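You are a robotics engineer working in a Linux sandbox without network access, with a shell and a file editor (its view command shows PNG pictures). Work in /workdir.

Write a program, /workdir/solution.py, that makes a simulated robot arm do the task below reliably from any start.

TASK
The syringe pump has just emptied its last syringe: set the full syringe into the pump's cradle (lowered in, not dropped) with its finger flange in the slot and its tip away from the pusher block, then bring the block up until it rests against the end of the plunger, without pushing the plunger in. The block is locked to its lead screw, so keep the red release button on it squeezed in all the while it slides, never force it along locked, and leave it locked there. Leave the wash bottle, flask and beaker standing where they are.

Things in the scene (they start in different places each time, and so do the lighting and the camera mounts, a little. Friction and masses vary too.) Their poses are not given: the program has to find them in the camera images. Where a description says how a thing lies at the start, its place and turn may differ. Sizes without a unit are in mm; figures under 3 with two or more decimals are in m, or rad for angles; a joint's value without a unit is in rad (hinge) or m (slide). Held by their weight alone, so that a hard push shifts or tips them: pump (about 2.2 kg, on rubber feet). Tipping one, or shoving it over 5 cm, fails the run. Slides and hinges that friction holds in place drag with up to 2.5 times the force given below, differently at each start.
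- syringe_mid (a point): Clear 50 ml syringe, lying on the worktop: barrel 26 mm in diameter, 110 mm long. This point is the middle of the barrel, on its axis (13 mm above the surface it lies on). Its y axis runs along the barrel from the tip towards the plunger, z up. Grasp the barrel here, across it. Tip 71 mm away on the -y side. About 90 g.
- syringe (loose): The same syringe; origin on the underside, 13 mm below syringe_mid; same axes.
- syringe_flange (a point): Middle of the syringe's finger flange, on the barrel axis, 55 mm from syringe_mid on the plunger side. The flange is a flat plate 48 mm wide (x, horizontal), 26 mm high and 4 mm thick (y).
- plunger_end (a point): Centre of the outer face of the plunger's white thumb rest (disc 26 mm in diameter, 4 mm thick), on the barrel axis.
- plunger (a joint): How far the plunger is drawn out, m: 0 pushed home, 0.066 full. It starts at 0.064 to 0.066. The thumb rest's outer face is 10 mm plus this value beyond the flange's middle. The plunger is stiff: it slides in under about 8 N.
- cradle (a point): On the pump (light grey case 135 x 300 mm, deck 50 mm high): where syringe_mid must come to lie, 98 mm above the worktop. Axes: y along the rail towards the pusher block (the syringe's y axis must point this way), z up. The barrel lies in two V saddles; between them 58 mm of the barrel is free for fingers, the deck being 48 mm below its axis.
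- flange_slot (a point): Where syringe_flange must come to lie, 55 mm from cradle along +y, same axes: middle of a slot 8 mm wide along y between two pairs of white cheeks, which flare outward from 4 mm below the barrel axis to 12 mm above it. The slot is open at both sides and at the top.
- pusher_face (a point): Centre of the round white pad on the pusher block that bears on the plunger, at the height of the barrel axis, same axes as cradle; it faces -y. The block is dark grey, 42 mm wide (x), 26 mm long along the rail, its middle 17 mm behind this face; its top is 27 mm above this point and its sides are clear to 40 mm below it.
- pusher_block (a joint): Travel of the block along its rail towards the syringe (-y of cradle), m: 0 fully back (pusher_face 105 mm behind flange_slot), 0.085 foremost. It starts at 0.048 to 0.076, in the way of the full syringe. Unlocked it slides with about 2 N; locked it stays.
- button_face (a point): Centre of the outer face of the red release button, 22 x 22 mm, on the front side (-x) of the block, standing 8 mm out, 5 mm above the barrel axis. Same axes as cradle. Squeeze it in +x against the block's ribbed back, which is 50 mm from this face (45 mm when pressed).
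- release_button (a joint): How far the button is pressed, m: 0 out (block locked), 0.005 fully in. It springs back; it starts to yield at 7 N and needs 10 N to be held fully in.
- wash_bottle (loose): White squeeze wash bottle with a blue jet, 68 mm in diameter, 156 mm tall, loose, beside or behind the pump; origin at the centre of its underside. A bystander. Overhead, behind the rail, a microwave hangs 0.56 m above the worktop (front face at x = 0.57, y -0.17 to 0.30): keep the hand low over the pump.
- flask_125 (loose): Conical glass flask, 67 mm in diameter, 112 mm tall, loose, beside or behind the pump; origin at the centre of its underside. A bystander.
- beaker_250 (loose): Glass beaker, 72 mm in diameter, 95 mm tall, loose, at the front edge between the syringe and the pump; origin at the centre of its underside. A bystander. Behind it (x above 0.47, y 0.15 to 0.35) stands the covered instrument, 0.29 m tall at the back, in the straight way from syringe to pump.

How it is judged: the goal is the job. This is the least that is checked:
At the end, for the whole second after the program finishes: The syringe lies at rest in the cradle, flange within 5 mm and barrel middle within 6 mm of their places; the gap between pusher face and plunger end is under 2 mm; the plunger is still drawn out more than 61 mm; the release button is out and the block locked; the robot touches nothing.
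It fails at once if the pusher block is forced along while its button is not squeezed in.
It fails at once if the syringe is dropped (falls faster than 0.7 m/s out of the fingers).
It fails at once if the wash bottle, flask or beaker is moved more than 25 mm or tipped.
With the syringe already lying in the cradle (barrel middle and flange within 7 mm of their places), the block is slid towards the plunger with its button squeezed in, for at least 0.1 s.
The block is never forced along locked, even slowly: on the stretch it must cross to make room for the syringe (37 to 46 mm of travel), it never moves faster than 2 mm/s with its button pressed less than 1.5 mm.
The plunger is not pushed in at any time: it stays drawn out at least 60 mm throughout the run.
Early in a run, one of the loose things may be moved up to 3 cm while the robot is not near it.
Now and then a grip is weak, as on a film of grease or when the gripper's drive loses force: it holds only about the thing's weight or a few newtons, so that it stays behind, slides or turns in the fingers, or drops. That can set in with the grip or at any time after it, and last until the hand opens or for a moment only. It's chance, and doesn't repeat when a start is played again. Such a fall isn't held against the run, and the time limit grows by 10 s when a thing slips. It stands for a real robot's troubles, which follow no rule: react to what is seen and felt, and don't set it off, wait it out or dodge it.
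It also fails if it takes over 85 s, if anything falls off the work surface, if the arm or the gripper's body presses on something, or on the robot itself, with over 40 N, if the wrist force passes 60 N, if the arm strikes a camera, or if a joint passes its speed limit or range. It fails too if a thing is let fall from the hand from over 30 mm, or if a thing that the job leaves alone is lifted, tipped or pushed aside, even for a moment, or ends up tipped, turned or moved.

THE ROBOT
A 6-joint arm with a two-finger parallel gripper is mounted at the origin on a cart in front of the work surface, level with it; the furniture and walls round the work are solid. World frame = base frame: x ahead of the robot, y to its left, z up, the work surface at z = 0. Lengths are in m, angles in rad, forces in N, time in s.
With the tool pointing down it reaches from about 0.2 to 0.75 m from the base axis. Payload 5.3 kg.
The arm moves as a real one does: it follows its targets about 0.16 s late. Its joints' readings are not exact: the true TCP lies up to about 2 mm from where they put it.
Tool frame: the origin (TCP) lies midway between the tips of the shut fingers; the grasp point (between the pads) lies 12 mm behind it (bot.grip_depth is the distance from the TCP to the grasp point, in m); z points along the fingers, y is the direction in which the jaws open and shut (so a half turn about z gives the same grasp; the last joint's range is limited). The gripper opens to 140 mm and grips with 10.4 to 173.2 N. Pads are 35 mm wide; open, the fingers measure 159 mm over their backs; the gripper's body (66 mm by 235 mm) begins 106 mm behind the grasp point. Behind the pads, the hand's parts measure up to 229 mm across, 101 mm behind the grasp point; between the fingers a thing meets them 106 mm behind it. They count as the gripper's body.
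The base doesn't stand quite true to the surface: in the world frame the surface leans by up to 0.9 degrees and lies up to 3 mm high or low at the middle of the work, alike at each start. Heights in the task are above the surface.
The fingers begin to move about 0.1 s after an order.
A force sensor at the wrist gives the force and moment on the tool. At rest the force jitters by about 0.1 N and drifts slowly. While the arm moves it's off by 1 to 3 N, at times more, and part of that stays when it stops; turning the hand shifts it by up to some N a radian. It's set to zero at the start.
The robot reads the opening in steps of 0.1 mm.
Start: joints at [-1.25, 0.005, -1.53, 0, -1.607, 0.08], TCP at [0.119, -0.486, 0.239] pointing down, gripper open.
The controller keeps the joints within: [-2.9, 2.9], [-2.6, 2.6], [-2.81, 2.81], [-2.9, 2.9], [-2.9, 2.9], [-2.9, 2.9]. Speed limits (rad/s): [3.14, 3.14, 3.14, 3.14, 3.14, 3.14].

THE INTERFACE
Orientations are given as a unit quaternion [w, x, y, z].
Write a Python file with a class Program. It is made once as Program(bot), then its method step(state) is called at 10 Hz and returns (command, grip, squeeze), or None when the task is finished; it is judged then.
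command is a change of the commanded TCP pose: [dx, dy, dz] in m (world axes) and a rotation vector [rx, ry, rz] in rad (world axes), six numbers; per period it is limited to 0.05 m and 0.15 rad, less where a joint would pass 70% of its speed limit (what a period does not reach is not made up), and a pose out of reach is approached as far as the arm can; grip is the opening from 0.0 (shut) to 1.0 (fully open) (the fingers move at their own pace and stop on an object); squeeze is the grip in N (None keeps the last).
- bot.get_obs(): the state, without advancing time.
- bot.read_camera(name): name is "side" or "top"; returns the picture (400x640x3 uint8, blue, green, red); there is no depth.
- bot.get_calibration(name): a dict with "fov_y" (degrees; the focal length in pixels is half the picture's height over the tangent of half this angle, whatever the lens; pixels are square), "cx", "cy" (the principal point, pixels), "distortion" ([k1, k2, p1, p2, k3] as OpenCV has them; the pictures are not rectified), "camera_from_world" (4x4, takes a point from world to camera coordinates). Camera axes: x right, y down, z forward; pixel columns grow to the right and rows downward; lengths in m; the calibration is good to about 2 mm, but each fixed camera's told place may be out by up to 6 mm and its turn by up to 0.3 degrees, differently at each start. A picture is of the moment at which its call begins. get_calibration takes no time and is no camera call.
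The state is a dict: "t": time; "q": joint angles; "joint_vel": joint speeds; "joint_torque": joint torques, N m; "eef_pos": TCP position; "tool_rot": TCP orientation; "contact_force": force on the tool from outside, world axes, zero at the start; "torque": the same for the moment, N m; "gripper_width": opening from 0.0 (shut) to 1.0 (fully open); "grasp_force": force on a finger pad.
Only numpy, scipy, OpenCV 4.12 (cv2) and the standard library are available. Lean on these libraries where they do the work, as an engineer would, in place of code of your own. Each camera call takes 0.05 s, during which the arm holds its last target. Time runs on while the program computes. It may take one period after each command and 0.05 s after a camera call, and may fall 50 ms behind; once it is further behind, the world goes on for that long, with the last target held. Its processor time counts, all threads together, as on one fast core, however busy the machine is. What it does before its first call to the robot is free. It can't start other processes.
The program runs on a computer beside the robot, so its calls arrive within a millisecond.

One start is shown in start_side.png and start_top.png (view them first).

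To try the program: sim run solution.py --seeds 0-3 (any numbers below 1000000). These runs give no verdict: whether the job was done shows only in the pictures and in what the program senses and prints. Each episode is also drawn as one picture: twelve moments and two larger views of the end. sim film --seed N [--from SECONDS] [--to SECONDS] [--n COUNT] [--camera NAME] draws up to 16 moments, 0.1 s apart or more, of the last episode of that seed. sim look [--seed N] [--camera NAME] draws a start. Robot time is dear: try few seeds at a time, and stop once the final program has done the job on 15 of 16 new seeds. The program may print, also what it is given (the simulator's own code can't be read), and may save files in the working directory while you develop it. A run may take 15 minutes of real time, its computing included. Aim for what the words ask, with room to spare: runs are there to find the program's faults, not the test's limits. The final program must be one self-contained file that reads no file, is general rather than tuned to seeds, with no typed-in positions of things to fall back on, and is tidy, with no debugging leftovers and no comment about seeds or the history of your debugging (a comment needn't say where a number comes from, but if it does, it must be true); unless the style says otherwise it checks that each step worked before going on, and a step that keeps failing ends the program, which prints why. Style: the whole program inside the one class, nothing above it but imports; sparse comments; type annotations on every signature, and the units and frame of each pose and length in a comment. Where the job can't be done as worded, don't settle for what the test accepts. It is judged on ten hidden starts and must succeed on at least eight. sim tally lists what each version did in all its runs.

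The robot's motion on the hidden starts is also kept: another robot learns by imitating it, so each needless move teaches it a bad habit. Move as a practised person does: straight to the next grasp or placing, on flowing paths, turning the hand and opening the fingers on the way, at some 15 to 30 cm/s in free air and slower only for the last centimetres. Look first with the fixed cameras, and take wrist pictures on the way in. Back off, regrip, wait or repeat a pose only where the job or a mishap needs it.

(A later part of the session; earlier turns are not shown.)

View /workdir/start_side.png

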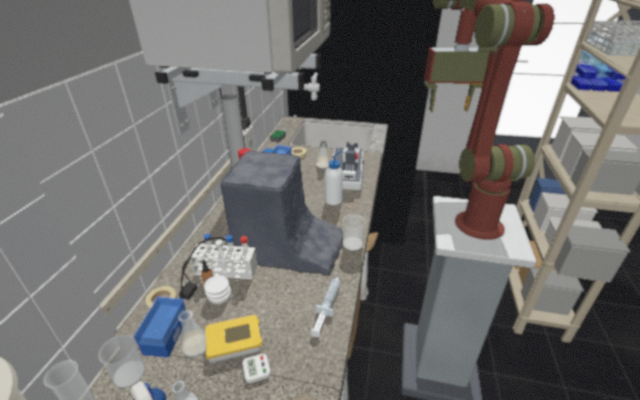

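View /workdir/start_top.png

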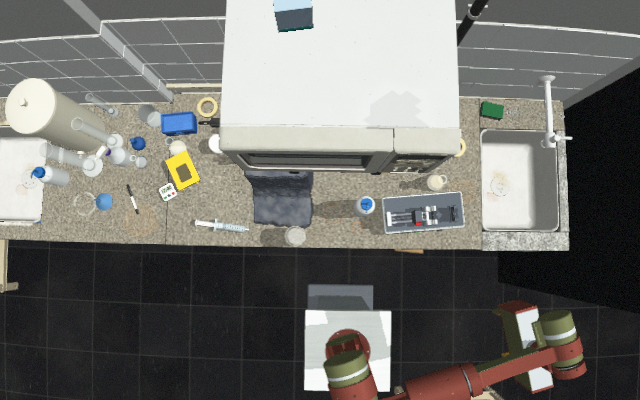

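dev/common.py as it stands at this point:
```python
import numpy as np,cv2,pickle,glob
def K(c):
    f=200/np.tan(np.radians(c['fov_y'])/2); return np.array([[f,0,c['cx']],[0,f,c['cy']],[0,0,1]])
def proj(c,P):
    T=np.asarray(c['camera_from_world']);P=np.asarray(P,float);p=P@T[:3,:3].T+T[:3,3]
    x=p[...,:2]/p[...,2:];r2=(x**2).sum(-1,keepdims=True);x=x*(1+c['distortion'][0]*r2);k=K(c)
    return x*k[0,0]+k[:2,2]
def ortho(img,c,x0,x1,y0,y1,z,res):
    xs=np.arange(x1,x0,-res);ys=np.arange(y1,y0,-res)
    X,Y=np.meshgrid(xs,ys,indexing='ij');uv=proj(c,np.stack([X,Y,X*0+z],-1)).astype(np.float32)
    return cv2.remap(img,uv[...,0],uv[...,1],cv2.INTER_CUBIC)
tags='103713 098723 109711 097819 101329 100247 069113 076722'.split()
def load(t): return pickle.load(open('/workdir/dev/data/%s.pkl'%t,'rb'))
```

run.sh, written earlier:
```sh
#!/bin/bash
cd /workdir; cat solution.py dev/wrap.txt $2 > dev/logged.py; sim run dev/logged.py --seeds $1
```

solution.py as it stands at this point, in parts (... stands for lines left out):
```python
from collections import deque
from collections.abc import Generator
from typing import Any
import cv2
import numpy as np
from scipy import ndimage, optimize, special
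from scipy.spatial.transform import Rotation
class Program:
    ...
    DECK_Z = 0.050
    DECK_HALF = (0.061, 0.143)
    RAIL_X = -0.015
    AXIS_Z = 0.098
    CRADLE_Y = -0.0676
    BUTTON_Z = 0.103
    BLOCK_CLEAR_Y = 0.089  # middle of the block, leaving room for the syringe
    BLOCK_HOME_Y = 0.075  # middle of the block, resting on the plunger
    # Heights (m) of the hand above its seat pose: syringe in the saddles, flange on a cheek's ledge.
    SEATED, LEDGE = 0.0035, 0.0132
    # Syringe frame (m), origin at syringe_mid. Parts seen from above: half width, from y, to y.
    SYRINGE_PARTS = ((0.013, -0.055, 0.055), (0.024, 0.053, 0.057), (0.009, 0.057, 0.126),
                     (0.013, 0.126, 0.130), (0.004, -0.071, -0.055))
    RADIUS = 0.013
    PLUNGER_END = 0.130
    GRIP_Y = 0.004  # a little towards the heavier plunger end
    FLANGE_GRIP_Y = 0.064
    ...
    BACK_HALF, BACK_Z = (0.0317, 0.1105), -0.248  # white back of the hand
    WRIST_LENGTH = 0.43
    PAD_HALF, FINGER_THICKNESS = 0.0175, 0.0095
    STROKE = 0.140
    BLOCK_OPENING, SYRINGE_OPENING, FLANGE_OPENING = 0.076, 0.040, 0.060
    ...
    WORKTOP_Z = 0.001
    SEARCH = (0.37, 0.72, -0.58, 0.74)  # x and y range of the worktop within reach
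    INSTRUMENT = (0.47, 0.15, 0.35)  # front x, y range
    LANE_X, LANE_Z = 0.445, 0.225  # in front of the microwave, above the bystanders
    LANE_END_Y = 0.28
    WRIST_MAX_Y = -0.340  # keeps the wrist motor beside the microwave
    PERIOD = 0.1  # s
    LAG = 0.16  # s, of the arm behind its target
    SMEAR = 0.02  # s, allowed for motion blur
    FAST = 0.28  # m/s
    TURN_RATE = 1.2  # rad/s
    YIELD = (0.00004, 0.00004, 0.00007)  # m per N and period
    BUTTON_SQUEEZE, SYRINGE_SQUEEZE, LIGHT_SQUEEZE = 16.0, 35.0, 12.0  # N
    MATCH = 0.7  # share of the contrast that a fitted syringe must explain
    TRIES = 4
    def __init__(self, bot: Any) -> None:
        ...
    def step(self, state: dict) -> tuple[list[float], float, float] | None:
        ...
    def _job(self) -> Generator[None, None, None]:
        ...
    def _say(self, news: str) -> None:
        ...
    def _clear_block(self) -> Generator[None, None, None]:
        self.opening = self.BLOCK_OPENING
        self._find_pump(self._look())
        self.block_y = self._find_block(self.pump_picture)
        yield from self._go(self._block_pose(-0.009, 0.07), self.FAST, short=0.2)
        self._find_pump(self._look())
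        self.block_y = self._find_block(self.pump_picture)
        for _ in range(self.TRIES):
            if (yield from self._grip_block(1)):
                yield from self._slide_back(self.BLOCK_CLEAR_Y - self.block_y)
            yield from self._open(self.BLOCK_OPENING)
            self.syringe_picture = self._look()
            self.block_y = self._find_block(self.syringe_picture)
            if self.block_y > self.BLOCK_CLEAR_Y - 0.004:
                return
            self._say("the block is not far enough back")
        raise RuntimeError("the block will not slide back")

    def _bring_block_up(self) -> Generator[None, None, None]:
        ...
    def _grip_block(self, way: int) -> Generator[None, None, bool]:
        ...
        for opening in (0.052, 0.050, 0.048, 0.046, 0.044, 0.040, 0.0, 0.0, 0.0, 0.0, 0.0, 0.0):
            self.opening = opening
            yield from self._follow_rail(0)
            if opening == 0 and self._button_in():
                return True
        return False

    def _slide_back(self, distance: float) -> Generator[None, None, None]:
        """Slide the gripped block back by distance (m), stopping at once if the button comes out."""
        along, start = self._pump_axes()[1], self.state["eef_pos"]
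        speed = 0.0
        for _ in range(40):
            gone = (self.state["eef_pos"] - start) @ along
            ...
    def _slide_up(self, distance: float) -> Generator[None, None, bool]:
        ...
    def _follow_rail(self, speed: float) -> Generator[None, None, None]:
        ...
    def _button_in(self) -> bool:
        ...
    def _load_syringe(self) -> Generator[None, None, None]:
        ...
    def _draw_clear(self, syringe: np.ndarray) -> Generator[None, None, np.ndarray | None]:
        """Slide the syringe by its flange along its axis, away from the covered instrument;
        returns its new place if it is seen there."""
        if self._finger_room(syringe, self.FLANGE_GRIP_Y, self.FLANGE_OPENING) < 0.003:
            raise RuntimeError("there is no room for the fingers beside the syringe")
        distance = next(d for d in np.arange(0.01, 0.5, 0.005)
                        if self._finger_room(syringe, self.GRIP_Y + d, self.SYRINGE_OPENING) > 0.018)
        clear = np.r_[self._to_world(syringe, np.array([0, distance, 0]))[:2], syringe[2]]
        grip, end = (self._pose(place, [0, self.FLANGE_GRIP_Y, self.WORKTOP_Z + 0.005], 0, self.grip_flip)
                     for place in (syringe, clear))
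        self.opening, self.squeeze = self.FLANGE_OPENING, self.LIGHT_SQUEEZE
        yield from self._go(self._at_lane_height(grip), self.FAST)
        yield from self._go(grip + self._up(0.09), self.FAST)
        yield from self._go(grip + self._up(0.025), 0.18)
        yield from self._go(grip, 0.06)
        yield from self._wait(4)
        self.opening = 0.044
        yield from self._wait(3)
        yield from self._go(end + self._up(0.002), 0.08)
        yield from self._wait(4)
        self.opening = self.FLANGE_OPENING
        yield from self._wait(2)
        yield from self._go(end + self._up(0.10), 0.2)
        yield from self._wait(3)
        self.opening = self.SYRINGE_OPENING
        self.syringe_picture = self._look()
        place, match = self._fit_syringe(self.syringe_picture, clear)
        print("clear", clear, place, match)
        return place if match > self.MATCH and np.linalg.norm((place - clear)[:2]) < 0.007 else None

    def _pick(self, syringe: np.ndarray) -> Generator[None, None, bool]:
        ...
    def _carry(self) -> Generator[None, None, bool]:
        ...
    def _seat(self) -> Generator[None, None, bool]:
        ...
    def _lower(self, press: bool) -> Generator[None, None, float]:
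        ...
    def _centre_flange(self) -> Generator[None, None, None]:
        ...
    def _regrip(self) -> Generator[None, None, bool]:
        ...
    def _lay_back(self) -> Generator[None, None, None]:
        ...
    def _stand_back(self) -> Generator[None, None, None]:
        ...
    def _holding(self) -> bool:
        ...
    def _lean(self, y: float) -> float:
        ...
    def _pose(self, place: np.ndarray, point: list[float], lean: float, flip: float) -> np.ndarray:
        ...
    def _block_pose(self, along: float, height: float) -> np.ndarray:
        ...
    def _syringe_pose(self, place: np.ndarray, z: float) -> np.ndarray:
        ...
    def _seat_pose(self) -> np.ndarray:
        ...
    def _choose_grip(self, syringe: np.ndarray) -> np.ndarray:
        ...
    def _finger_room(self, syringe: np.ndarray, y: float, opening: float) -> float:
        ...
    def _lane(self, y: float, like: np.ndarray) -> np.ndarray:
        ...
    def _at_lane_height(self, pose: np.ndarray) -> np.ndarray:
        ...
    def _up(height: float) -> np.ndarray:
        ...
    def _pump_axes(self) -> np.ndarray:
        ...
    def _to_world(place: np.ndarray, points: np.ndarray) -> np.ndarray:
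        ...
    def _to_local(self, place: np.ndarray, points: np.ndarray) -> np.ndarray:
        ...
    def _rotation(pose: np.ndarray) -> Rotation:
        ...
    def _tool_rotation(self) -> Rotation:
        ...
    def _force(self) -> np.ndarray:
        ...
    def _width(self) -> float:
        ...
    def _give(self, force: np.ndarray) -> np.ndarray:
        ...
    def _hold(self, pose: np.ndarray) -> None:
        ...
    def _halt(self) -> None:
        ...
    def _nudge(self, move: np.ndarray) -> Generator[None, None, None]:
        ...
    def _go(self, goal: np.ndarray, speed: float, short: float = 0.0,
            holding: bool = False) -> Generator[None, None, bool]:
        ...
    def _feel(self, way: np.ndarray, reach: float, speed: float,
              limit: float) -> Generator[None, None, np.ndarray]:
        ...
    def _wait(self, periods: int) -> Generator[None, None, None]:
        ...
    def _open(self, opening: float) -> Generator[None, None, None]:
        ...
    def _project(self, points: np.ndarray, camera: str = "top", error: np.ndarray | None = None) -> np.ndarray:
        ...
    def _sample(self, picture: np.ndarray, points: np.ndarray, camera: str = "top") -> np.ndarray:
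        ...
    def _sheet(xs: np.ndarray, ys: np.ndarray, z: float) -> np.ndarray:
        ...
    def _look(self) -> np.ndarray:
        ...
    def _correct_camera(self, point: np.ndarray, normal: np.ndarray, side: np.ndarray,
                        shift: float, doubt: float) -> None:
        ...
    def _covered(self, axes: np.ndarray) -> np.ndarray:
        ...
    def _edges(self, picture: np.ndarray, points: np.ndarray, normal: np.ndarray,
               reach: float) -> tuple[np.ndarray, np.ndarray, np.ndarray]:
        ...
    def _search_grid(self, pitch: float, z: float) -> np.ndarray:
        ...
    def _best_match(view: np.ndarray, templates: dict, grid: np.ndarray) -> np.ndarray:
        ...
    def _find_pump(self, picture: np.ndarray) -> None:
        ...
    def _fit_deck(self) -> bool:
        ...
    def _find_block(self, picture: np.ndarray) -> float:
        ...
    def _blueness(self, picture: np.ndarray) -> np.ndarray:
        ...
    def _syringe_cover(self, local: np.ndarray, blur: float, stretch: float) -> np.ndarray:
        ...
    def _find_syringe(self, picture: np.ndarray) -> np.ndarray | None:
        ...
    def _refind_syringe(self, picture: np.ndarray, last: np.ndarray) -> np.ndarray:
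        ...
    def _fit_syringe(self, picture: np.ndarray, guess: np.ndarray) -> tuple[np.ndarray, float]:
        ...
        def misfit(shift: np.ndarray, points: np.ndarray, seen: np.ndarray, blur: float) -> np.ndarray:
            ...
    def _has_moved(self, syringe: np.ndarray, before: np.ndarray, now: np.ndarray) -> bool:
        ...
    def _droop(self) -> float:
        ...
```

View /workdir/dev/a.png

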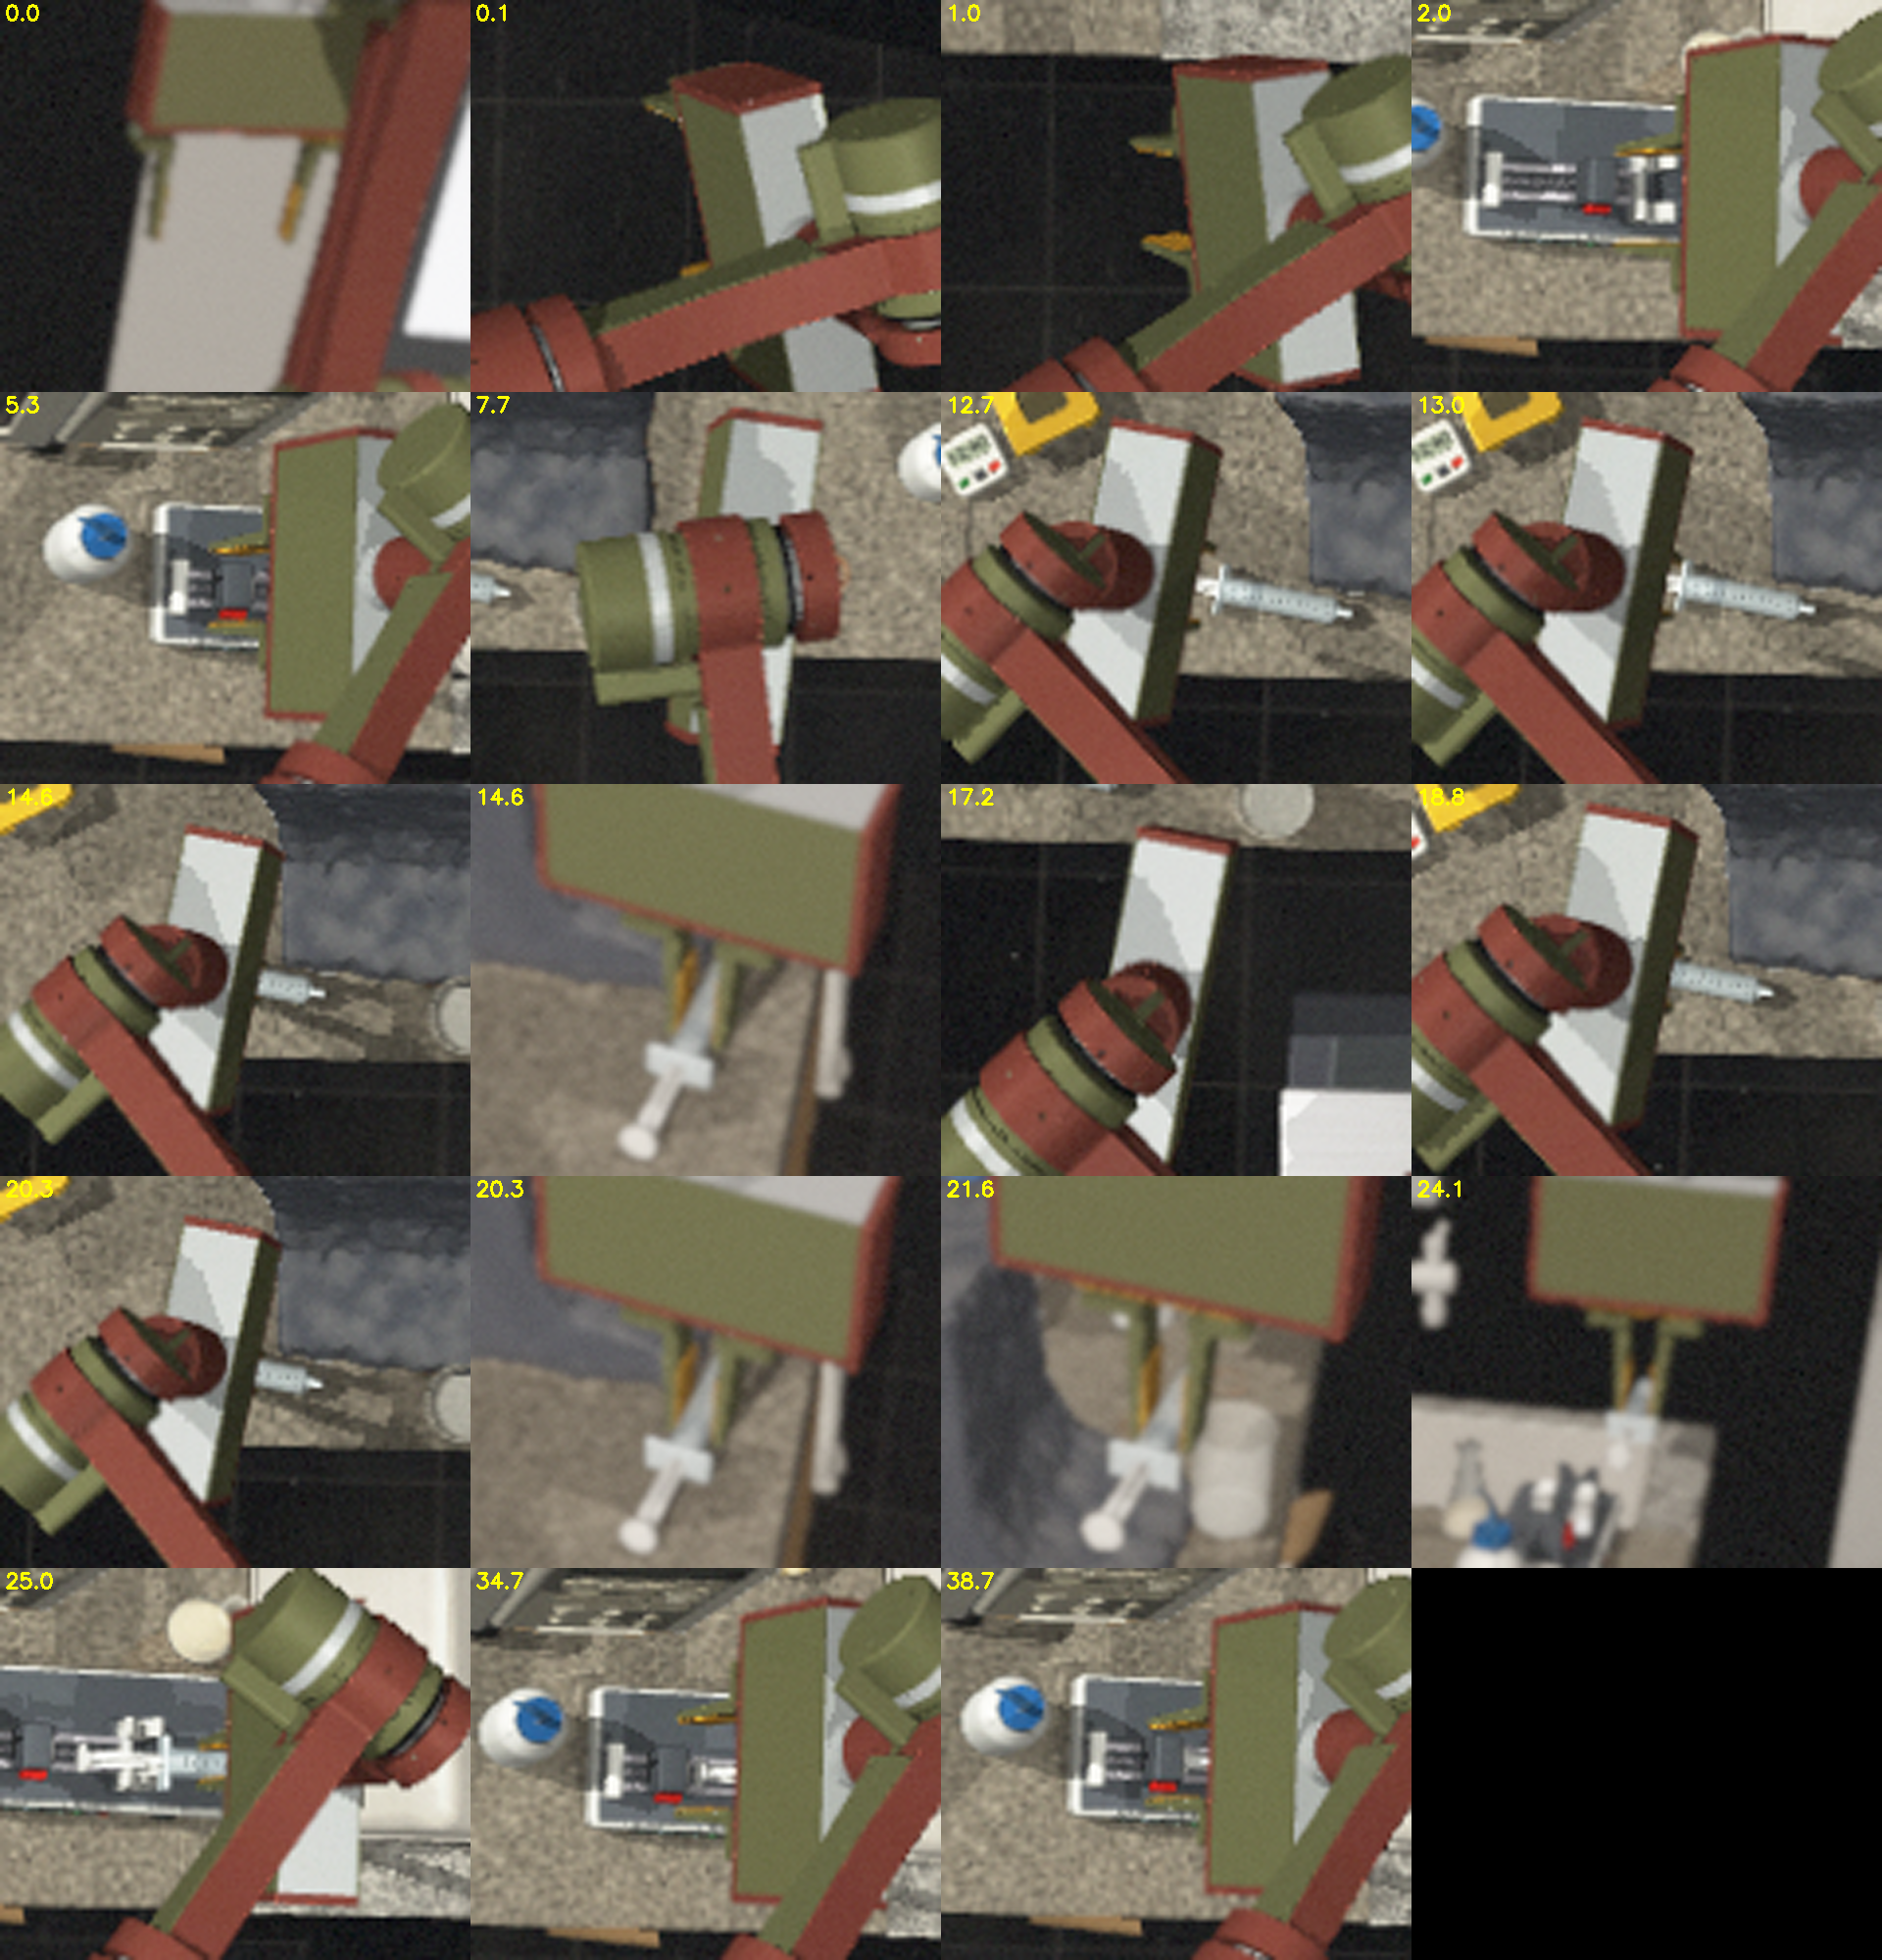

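```bash
cd /workdir/dev; cat > d1.py <<'E'
from common import *
import sys,os;sys.path.insert(0,'..')
import solution
from solution import Program
np.set_printoptions(precision=1,suppress=True,linewidth=200,floatmode='fixed',sign=' ')
ls=solution.optimize.least_squares
last=[]
def spy(*a,**k):
    r=ls(*a,**k);last[:]=[r,k];return r
solution.optimize.least_squares=spy
for f in sorted(glob.glob('logs/*.pkl'),key=os.path.getmtime):
    D=pickle.load(open(f,'rb'));P=[x for x in D['pics'] if x[0]=='top']
    if len(P)<9: continue
    p=Program(None);p.calibration=D['cal'];p.camera_error=P[-1][3]
    out=[]
    for k in (0,1,5):
        p.pump=D['pump'].copy();pic=np.dstack([P[k][2].astype(np.float32),np.zeros((400,640),np.float32)]);p.pump_picture=pic;ok=p._fit_deck()
        out+= [p._to_local(D['pump'],np.r_[p.pump[:2],0])[1]*1e3,last[0].x[4]*1e3]
    p.pump=D['pump'].copy()
    by=p._find_block(P[-1][2].astype(np.float32))
    l=[l for l in D['log'] if '_slide_up' in l['w']]
    l2=[l for l in D['log'] if '_lower' in l['w']]
    if not l: continue
    lean=np.hypot(*l[-1]['sent'][4:])
    h=p._to_local(D['pump'],l[-1]['st']['eef_pos'])[1]-.0115*np.sin(lean)
    print(f,np.round(D['pump']*1e3),np.array(out),'home %.1f hand %.1f'%(by*1e3,h*1e3),'seat y %.1f'%(1e3*p._to_local(D['pump'],l2[-1]['st']['eef_pos'])[1]))
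E
python3 d1.py
```

```text
logs/071868.pkl [ 514.0 -327.0   70.0] [-0.2 -0.7 -0.2 -0.7 -0.0 -0.6] home 75.5 hand 72.4 seat y -66.2
logs/087483.pkl [ 529.0 -293.0  136.0] [-0.2 -1.2 -0.2 -1.2 -0.0 -1.3] home 75.0 hand 72.4 seat y -65.8
logs/064069.pkl [ 481.0 -345.0   52.0] [ 0.0  0.6 -0.0  0.7  0.0  0.7] home 74.8 hand 71.5 seat y -66.8
logs/058230.pkl [ 463.0 -175.0   40.0] [-0.0 -0.8 -0.1 -0.7 -0.0 -0.6] home 76.5 hand 75.9 seat y -66.2
logs/088860.pkl [ 528.0 -205.0  -55.0] [-0.5 -1.8 -0.5 -1.8  0.0 -1.1] home 73.3 hand 72.3 seat y -67.0
logs/093146.pkl [ 523.0 -287.0  156.0] [-0.3 -0.7 -0.3 -0.6 -0.0 -0.7] home 75.5 hand 74.0 seat y -63.0
logs/092594.pkl [ 517.0 -315.0   22.0] [-0.0 -0.8  0.0 -0.8 -0.0 -0.8] home 73.8 hand 71.5 seat y -67.0
logs/083906.pkl [ 498.0 -239.0   13.0] [ 0.1 -0.1  0.0 -0.1  0.0 -0.2] home 74.8 hand 73.1 seat y -67.1
logs/083263.pkl [ 487.0 -235.0   85.0] [ 0.1 -1.2  0.0 -1.2  0.1 -1.1] home 73.8 hand 72.5 seat y -68.9
logs/109562.pkl [ 540.0 -177.0   81.0] [ 0.1 -0.4  0.1 -0.4 -0.0 -0.3] home 75.8 hand 74.8 seat y -63.6
logs/109316.pkl [ 472.0 -249.0   14.0] [ 0.0  0.8 -0.0  0.8 -0.0  0.8] home 75.5 hand 72.6 seat y -64.6
logs/093916.pkl [ 506.0 -354.0   39.0] [-0.2  0.8 -0.2  0.8  0.0  0.7] home 75.8 hand 72.5 seat y -65.7
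logs/086849.pkl [ 502.0 -334.0  189.0] [ 0.0 -0.0 -0.1  0.1 -0.0 -0.0] home 75.8 hand 72.8 seat y -64.5
logs/056219.pkl [ 540.0 -352.0  -25.0] [-0.1  1.3 -0.0  1.4 -0.0  1.3] home 78.0 hand 74.5 seat y -62.6
```

```bash
cd /workdir/dev; cat > d2.py <<'E'
from common import *
import sys,os;sys.path.insert(0,'..')
from solution import Program
np.set_printoptions(precision=0,suppress=True,linewidth=220,floatmode='fixed',sign=' ')
o=[]
for t in '056219 093916 109316 086849 087483 083263 088860 092594'.split():
    D=pickle.load(open('logs/%s.pkl'%t,'rb'));P=[x for x in D['pics'] if x[0]=='top']
    p=Program(None);p.calibration=D['cal'];p.camera_error=P[-1][3]
    g=p._to_world(D['pump'],p._sheet(np.arange(.09,-.09,-.0004),np.arange(.18,-.18,-.0004),.051))
    im=p._sample(P[5][2],g)
    for y in (.143,-.143): cv2.line(im,(int((.18-y)/.0004),0),(int((.18-y)/.0004),90),(0,0,255),1)
    o.append(im)
    for sg in (1,-1):
        g=p._to_world(D['pump'],p._sheet(np.arange(-.05,.05,.002),sg*np.arange(.133,.156,.001),.051))
        print(t,sg,np.median(p._sample(P[5][2].astype(np.float32),g)[...,0],axis=0))
cv2.imwrite('a.png',np.vstack([np.hstack(o[i:i+2]) for i in range(0,8,2)]))
E
python3 d2.py
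```

View /workdir/dev/a.png

```text
056219 1 [ 146.  141.  137.  122.  111.  101.   91.   87.   86.   88.   91.  100.  109.  119.  127.  124.  123.  117.  111.  105.  100.   94.   89.]
056219 -1 [  84.   82.   82.   82.   84.   84.   85.   89.   99.  108.  119.  133.  151.  169.  184.  188.  191.  194.  196.  196.  196.  196.  195.]
093916 1 [ 184.  164.  159.  156.  135.  106.  101.  105.  118.  134.  145.  159.  183.  203.  213.  199.  170.  141.  115.  104.   94.   87.   85.]
093916 -1 [ 146.  146.  147.  147.  147.  147.  148.  148.  152.  156.  168.  175.  182.  190.  195.  201.  205.  206.  207.  207.  207.  207.  207.]
109316 1 [ 209.  201.  191.  178.  158.  150.  130.  124.  123.  124.  132.  139.  144.  150.  152.  142.  133.  126.  117.  107.   98.   96.   97.]
109316 -1 [ 150.  150.  151.  151.  151.  151.  152.  154.  158.  165.  173.  187.  199.  207.  213.  205.  189.  172.  158.  155.  156.  158.  160.]
086849 1 [ 194.  181.  165.  147.  125.  118.  119.  125.  135.  149.  166.  185.  203.  214.  219.  212.  200.  184.  167.  152.  141.  134.  128.]
086849 -1 [  82.   83.   84.   88.   92.   96.  100.   98.   93.   95.  103.  110.  116.  115.  112.  105.  100.   97.   91.   88.   95.  106.  119.]
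087483 1 [ 224.  212.  186.  173.  166.  150.  151.  168.  183.  197.  209.  219.  223.  223.  212.  197.  177.  157.  138.  129.  126.  128.  131.]
087483 -1 [ 161.  161.  161.  162.  162.  162.  164.  168.  174.  182.  189.  192.  195.  194.  190.  181.  174.  166.  158.  153.  153.  155.  156.]
083263 1 [ 214.  200.  197.  188.  172.  148.  128.  117.  127.  136.  150.  161.  162.  157.  149.  139.  122.  110.  100.   95.   92.   89.   88.]
083263 -1 [ 180.  180.  180.  180.  180.  180.  180.  183.  188.  194.  202.  208.  205.  199.  190.  176.  166.  159.  155.  150.  147.  146.  146.]
088860 1 [ 223.  220.  213.  206.  197.  179.  171.  154.  135.  146.  160.  176.  184.  179.  172.  156.  141.  125.  107.  102.  100.  103.  105.]
088860 -1 [ 166.  166.  166.  166.  166.  167.  169.  170.  178.  187.  195.  203.  199.  196.  192.  185.  173.  160.  149.  146.  148.  150.  151.]
092594 1 [ 173.  159.  146.  137.  136.  126.  126.  135.  148.  162.  178.  193.  201.  197.  195.  178.  156.  135.  122.  108.  102.  100.  102.]
092594 -1 [ 127.  127.  127.  127.  127.  127.  128.  131.  136.  145.  156.  168.  167.  169.  166.  158.  152.  145.  141.  137.  133.  131.  132.]
```

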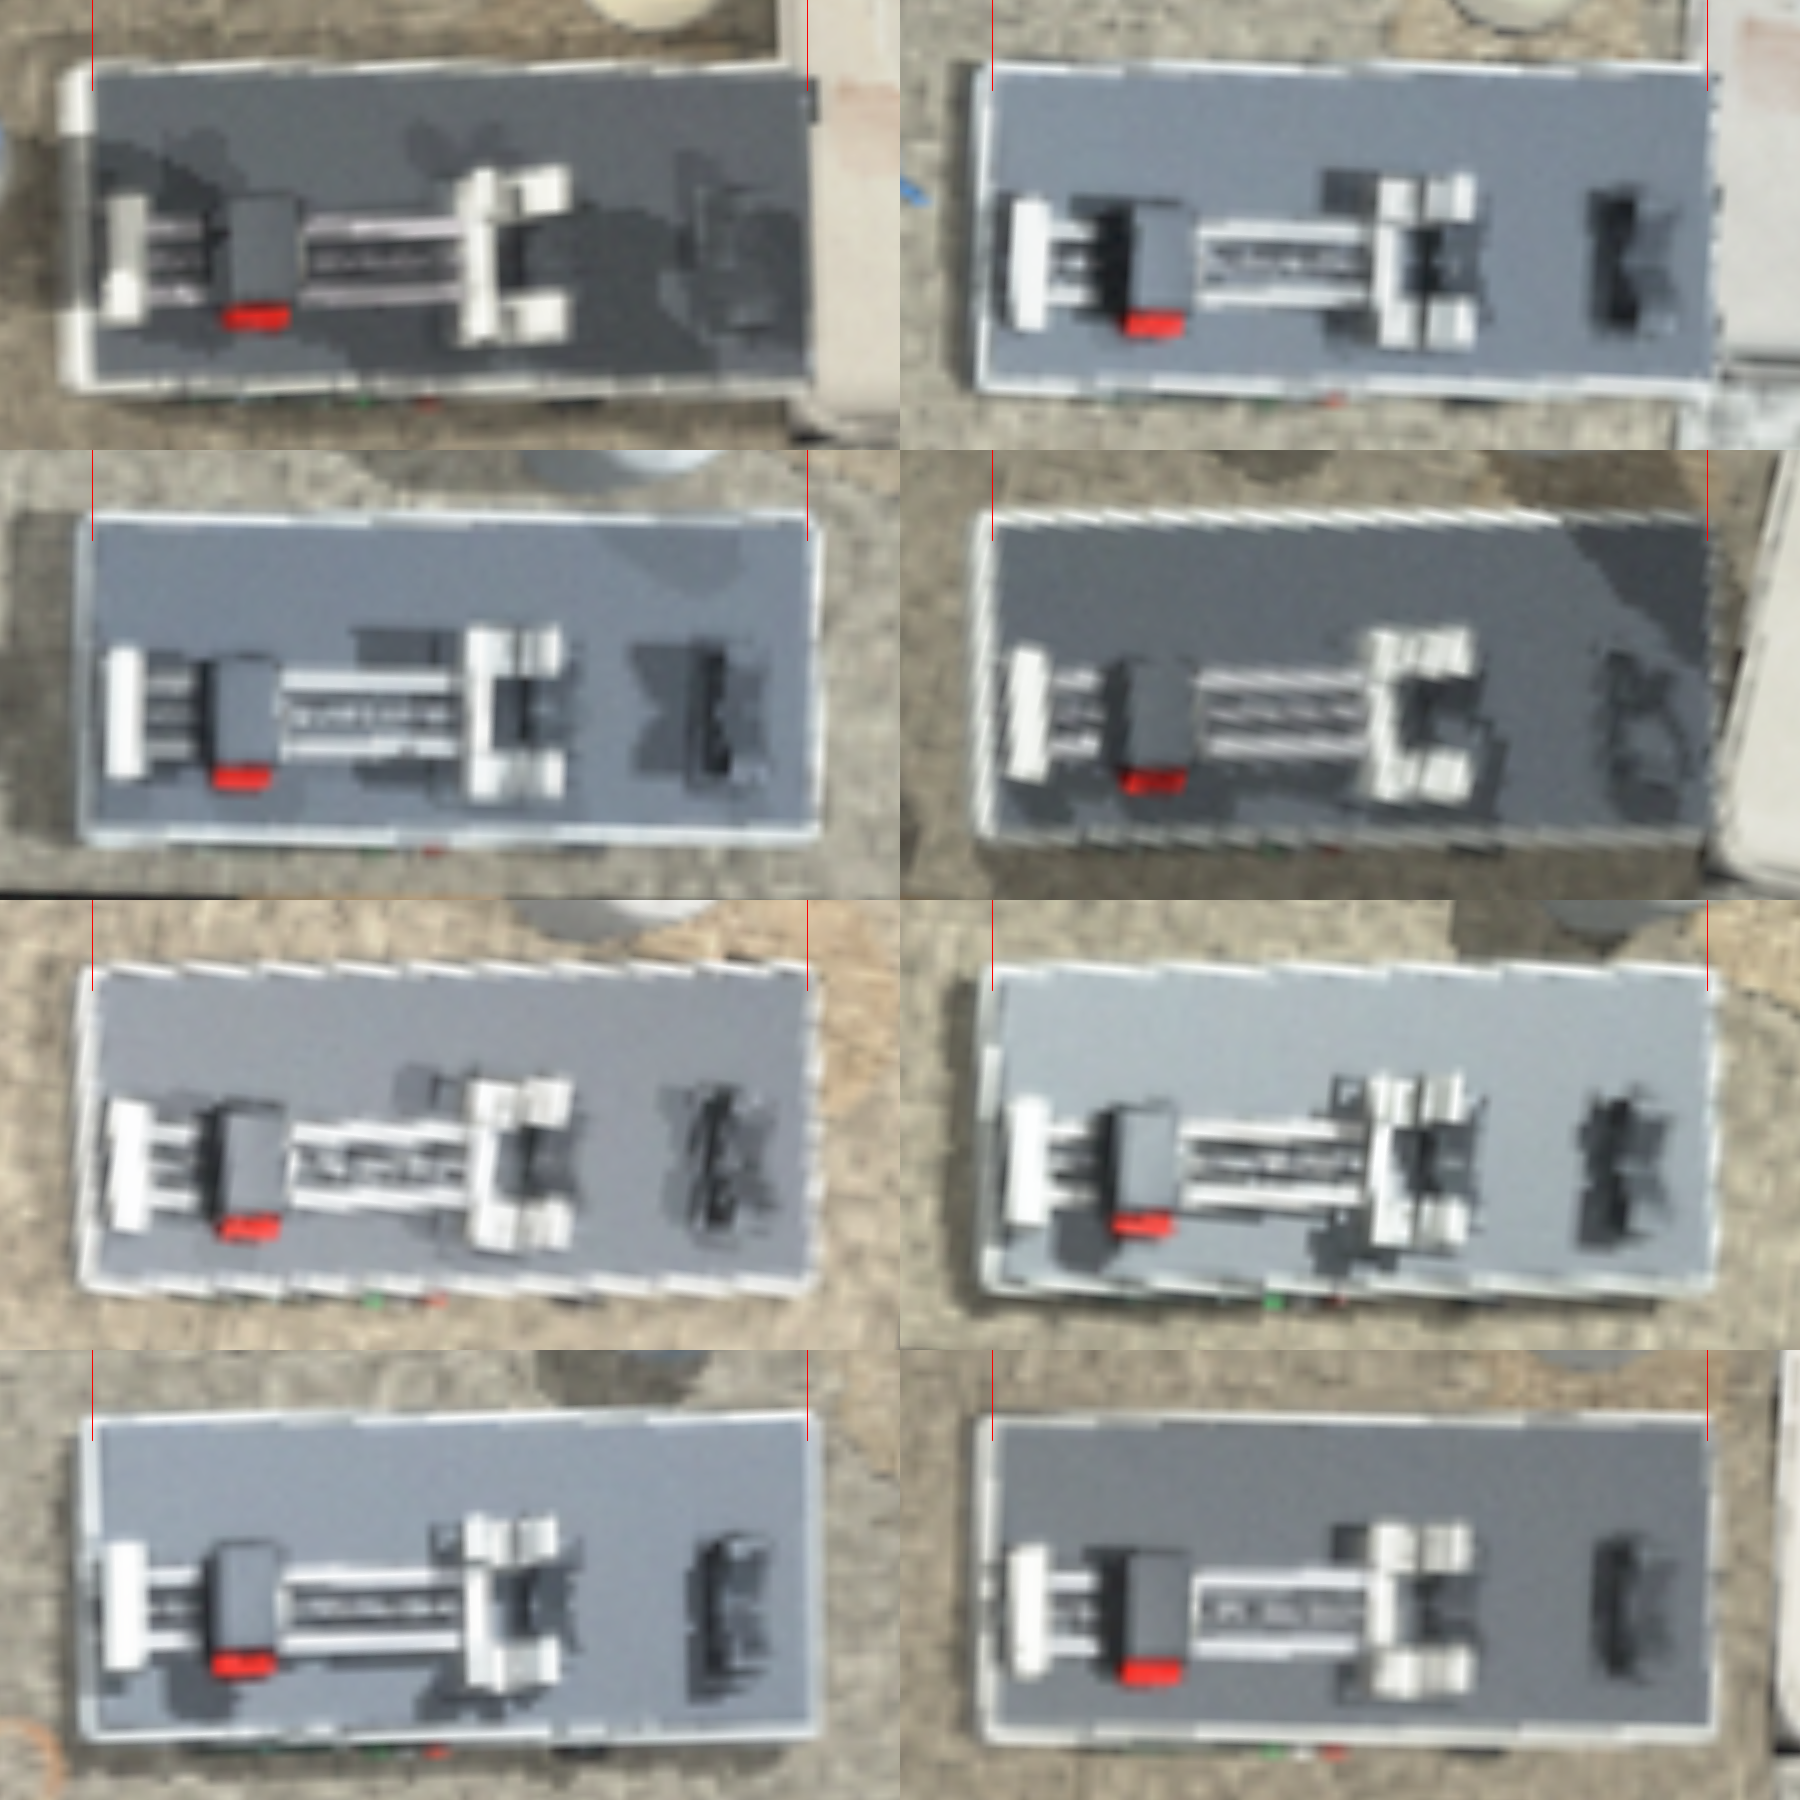

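```bash
cd /workdir; python3 - <<'E'
s=open('/workdir/solution.py').read()
def rep(a,b):
    global s
    assert s.count(a)==1,a
    s=s.replace(a,b)
rep("""        yield from self._go(end + self._up(0.002), 0.08)
""","""        yield from self._go(grip + self._up(0.008), 0.04)
        yield from self._go(end + self._up(0.008), 0.08)
        yield from self._go(end + self._up(0.002), 0.04)
""")
rep("BLOCK_HOME_Y = 0.075","BLOCK_HOME_Y = 0.076")
open('/workdir/solution.py','w').write(s)
E
cat dev/inj1.txt
cat > dev/inj2.txt <<'E'

_B2 = Program
class Program(_B2):
    n1 = n2 = n3 = 0
    def step(s, st):
        r = super().step(st)
        if r is None: return r
        c, g, q = r; w = s._where()
        if '_slide_back' in w:
            s.n1 += 1
            if s.n1 in (4, 5, 6): g = 0.053 / .14
        if '_slide_up' in w:
            s.n2 += 1
            if s.n2 in (6, 7, 8): g = 0.053 / .14
        if '_carry' in w and st['eef_pos'][2] > 0.17:
            s.n3 += 1
            if s.n3 < 9: g = 0.0259 / .14
        return c, g, q
E
cat > dev/inj3.txt <<'E'

_B2 = Program
class Program(_B2):
    n1 = n3 = 0
    def step(s, st):
        r = super().step(st)
        if r is None: return r
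        c, g, q = r; w = s._where()
        if '_carry' in w and st['eef_pos'][1] < 0.1 and s.n1 < 2:
            s.n1 += 1; g = 0.034 / .14
        if '_lower' in w and st['eef_pos'][2] < 0.113 and s.n3 < 2:
            s.n3 += 1; g = 0.034 / .14
        return c, g, q
E
dev/run.sh 49 dev/inj2.txt;  dev/run.sh 37 dev/inj3.txt
```

```text

_B2 = Program
class Program(_B2):
    n = 0
    def step(s, st):
        r = super().step(st)
        if r and '_carry' in s._where() and st['eef_pos'][2] > 0.12 and s.n < 3:
            s.n += 1
            return r[0], 0.0259 / 0.14, r[2]
        return r
seed 49: ran (36.66 s, 0.06 s of it while the program computed)
  peaks (forces smoothed over 0.04 s; joint_speed as a share of its limit): {'wrist_N': 14.44, 'joint_speed': 0.39}
  printed:
    tag 089445
    5.0 s: the block is not far enough back.
    7.2 s: the block is not far enough back.
    droop [ 6.  6.  7.  7.  8. 10. 11. 13. 14. 16. 16. 17. 17. 17. 17. 17. 17. 17.
     15. 14.]
    droop [ 0. 11. 23. 26. 24. 22. 21. 20. 19. 19. 18. 17. 18. 18. 18. 18. 19. 20.
     20. 19.]
    seat 0.04765645873168438 [-1.40621373 -0.95802075  4.25553971]
    20.4 s: the syringe touches early; easing it down flat.
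    seat 0.0031010612309591706 [-1.23884537  1.45613113  2.49035179]
    home False 0.08399999999999999
    27.4 s: the block is not yet against the plunger.
    home False 0.08225000000000002
    29.5 s: the block is not yet against the plunger.
    home False 0.06549999999999999
    Stopped at 35.3 s: the block has met no plunger.
seed 49 drawn, picture: /workdir/pics/film_48_49.png
1 run
seed 37: ran (44.95 s, 0.2 s of it while the program computed)
  peaks (forces smoothed over 0.04 s; joint_speed as a share of its limit): {'wrist_N': 10.83, 'joint_speed': 0.34}
  printed:
    tag 089287
    11.5 s: the syringe is not in the hand; looking for it.
    droop [60. 60. 60. 52. 22. 14. 12. 12. 12. 12. 13. 12. 12. 12. 13. 13. 13. 12.
     11. 10.]
    19.6 s: the syringe is not in the hand; looking for it.
    droop [60. 44. 18. 13.  9.  5.  2.  1.  3.  4.  4.  4.  4.  3.  2.  1.  1.  2.
      3.  4.]
    droop [52. 43. 34. 27. 22. 19. 17. 15. 14. 13. 13. 13. 12. 12. 12. 12. 12. 12.
     12. 12.]
    seat 0.016878490994685663 [-0.04552464  0.07512416  1.25181496]
    28.1 s: the syringe has slipped over the cradle; gripping it again.
    30.1 s: the flange may not be in its slot; feeling for it.
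    walls [-0.01561209 -0.05993229  0.09363784] [-0.0157646  -0.07450997  0.09412574]
    seat 0.0009467471676344041 [ 6.60327093 -0.62861999 -0.1322497 ]
    home True 0.06575
    Stopped at 43.6 s: the block has met no plunger.
seed 37 drawn, picture: /workdir/pics/film_49_37.png
1 run
```

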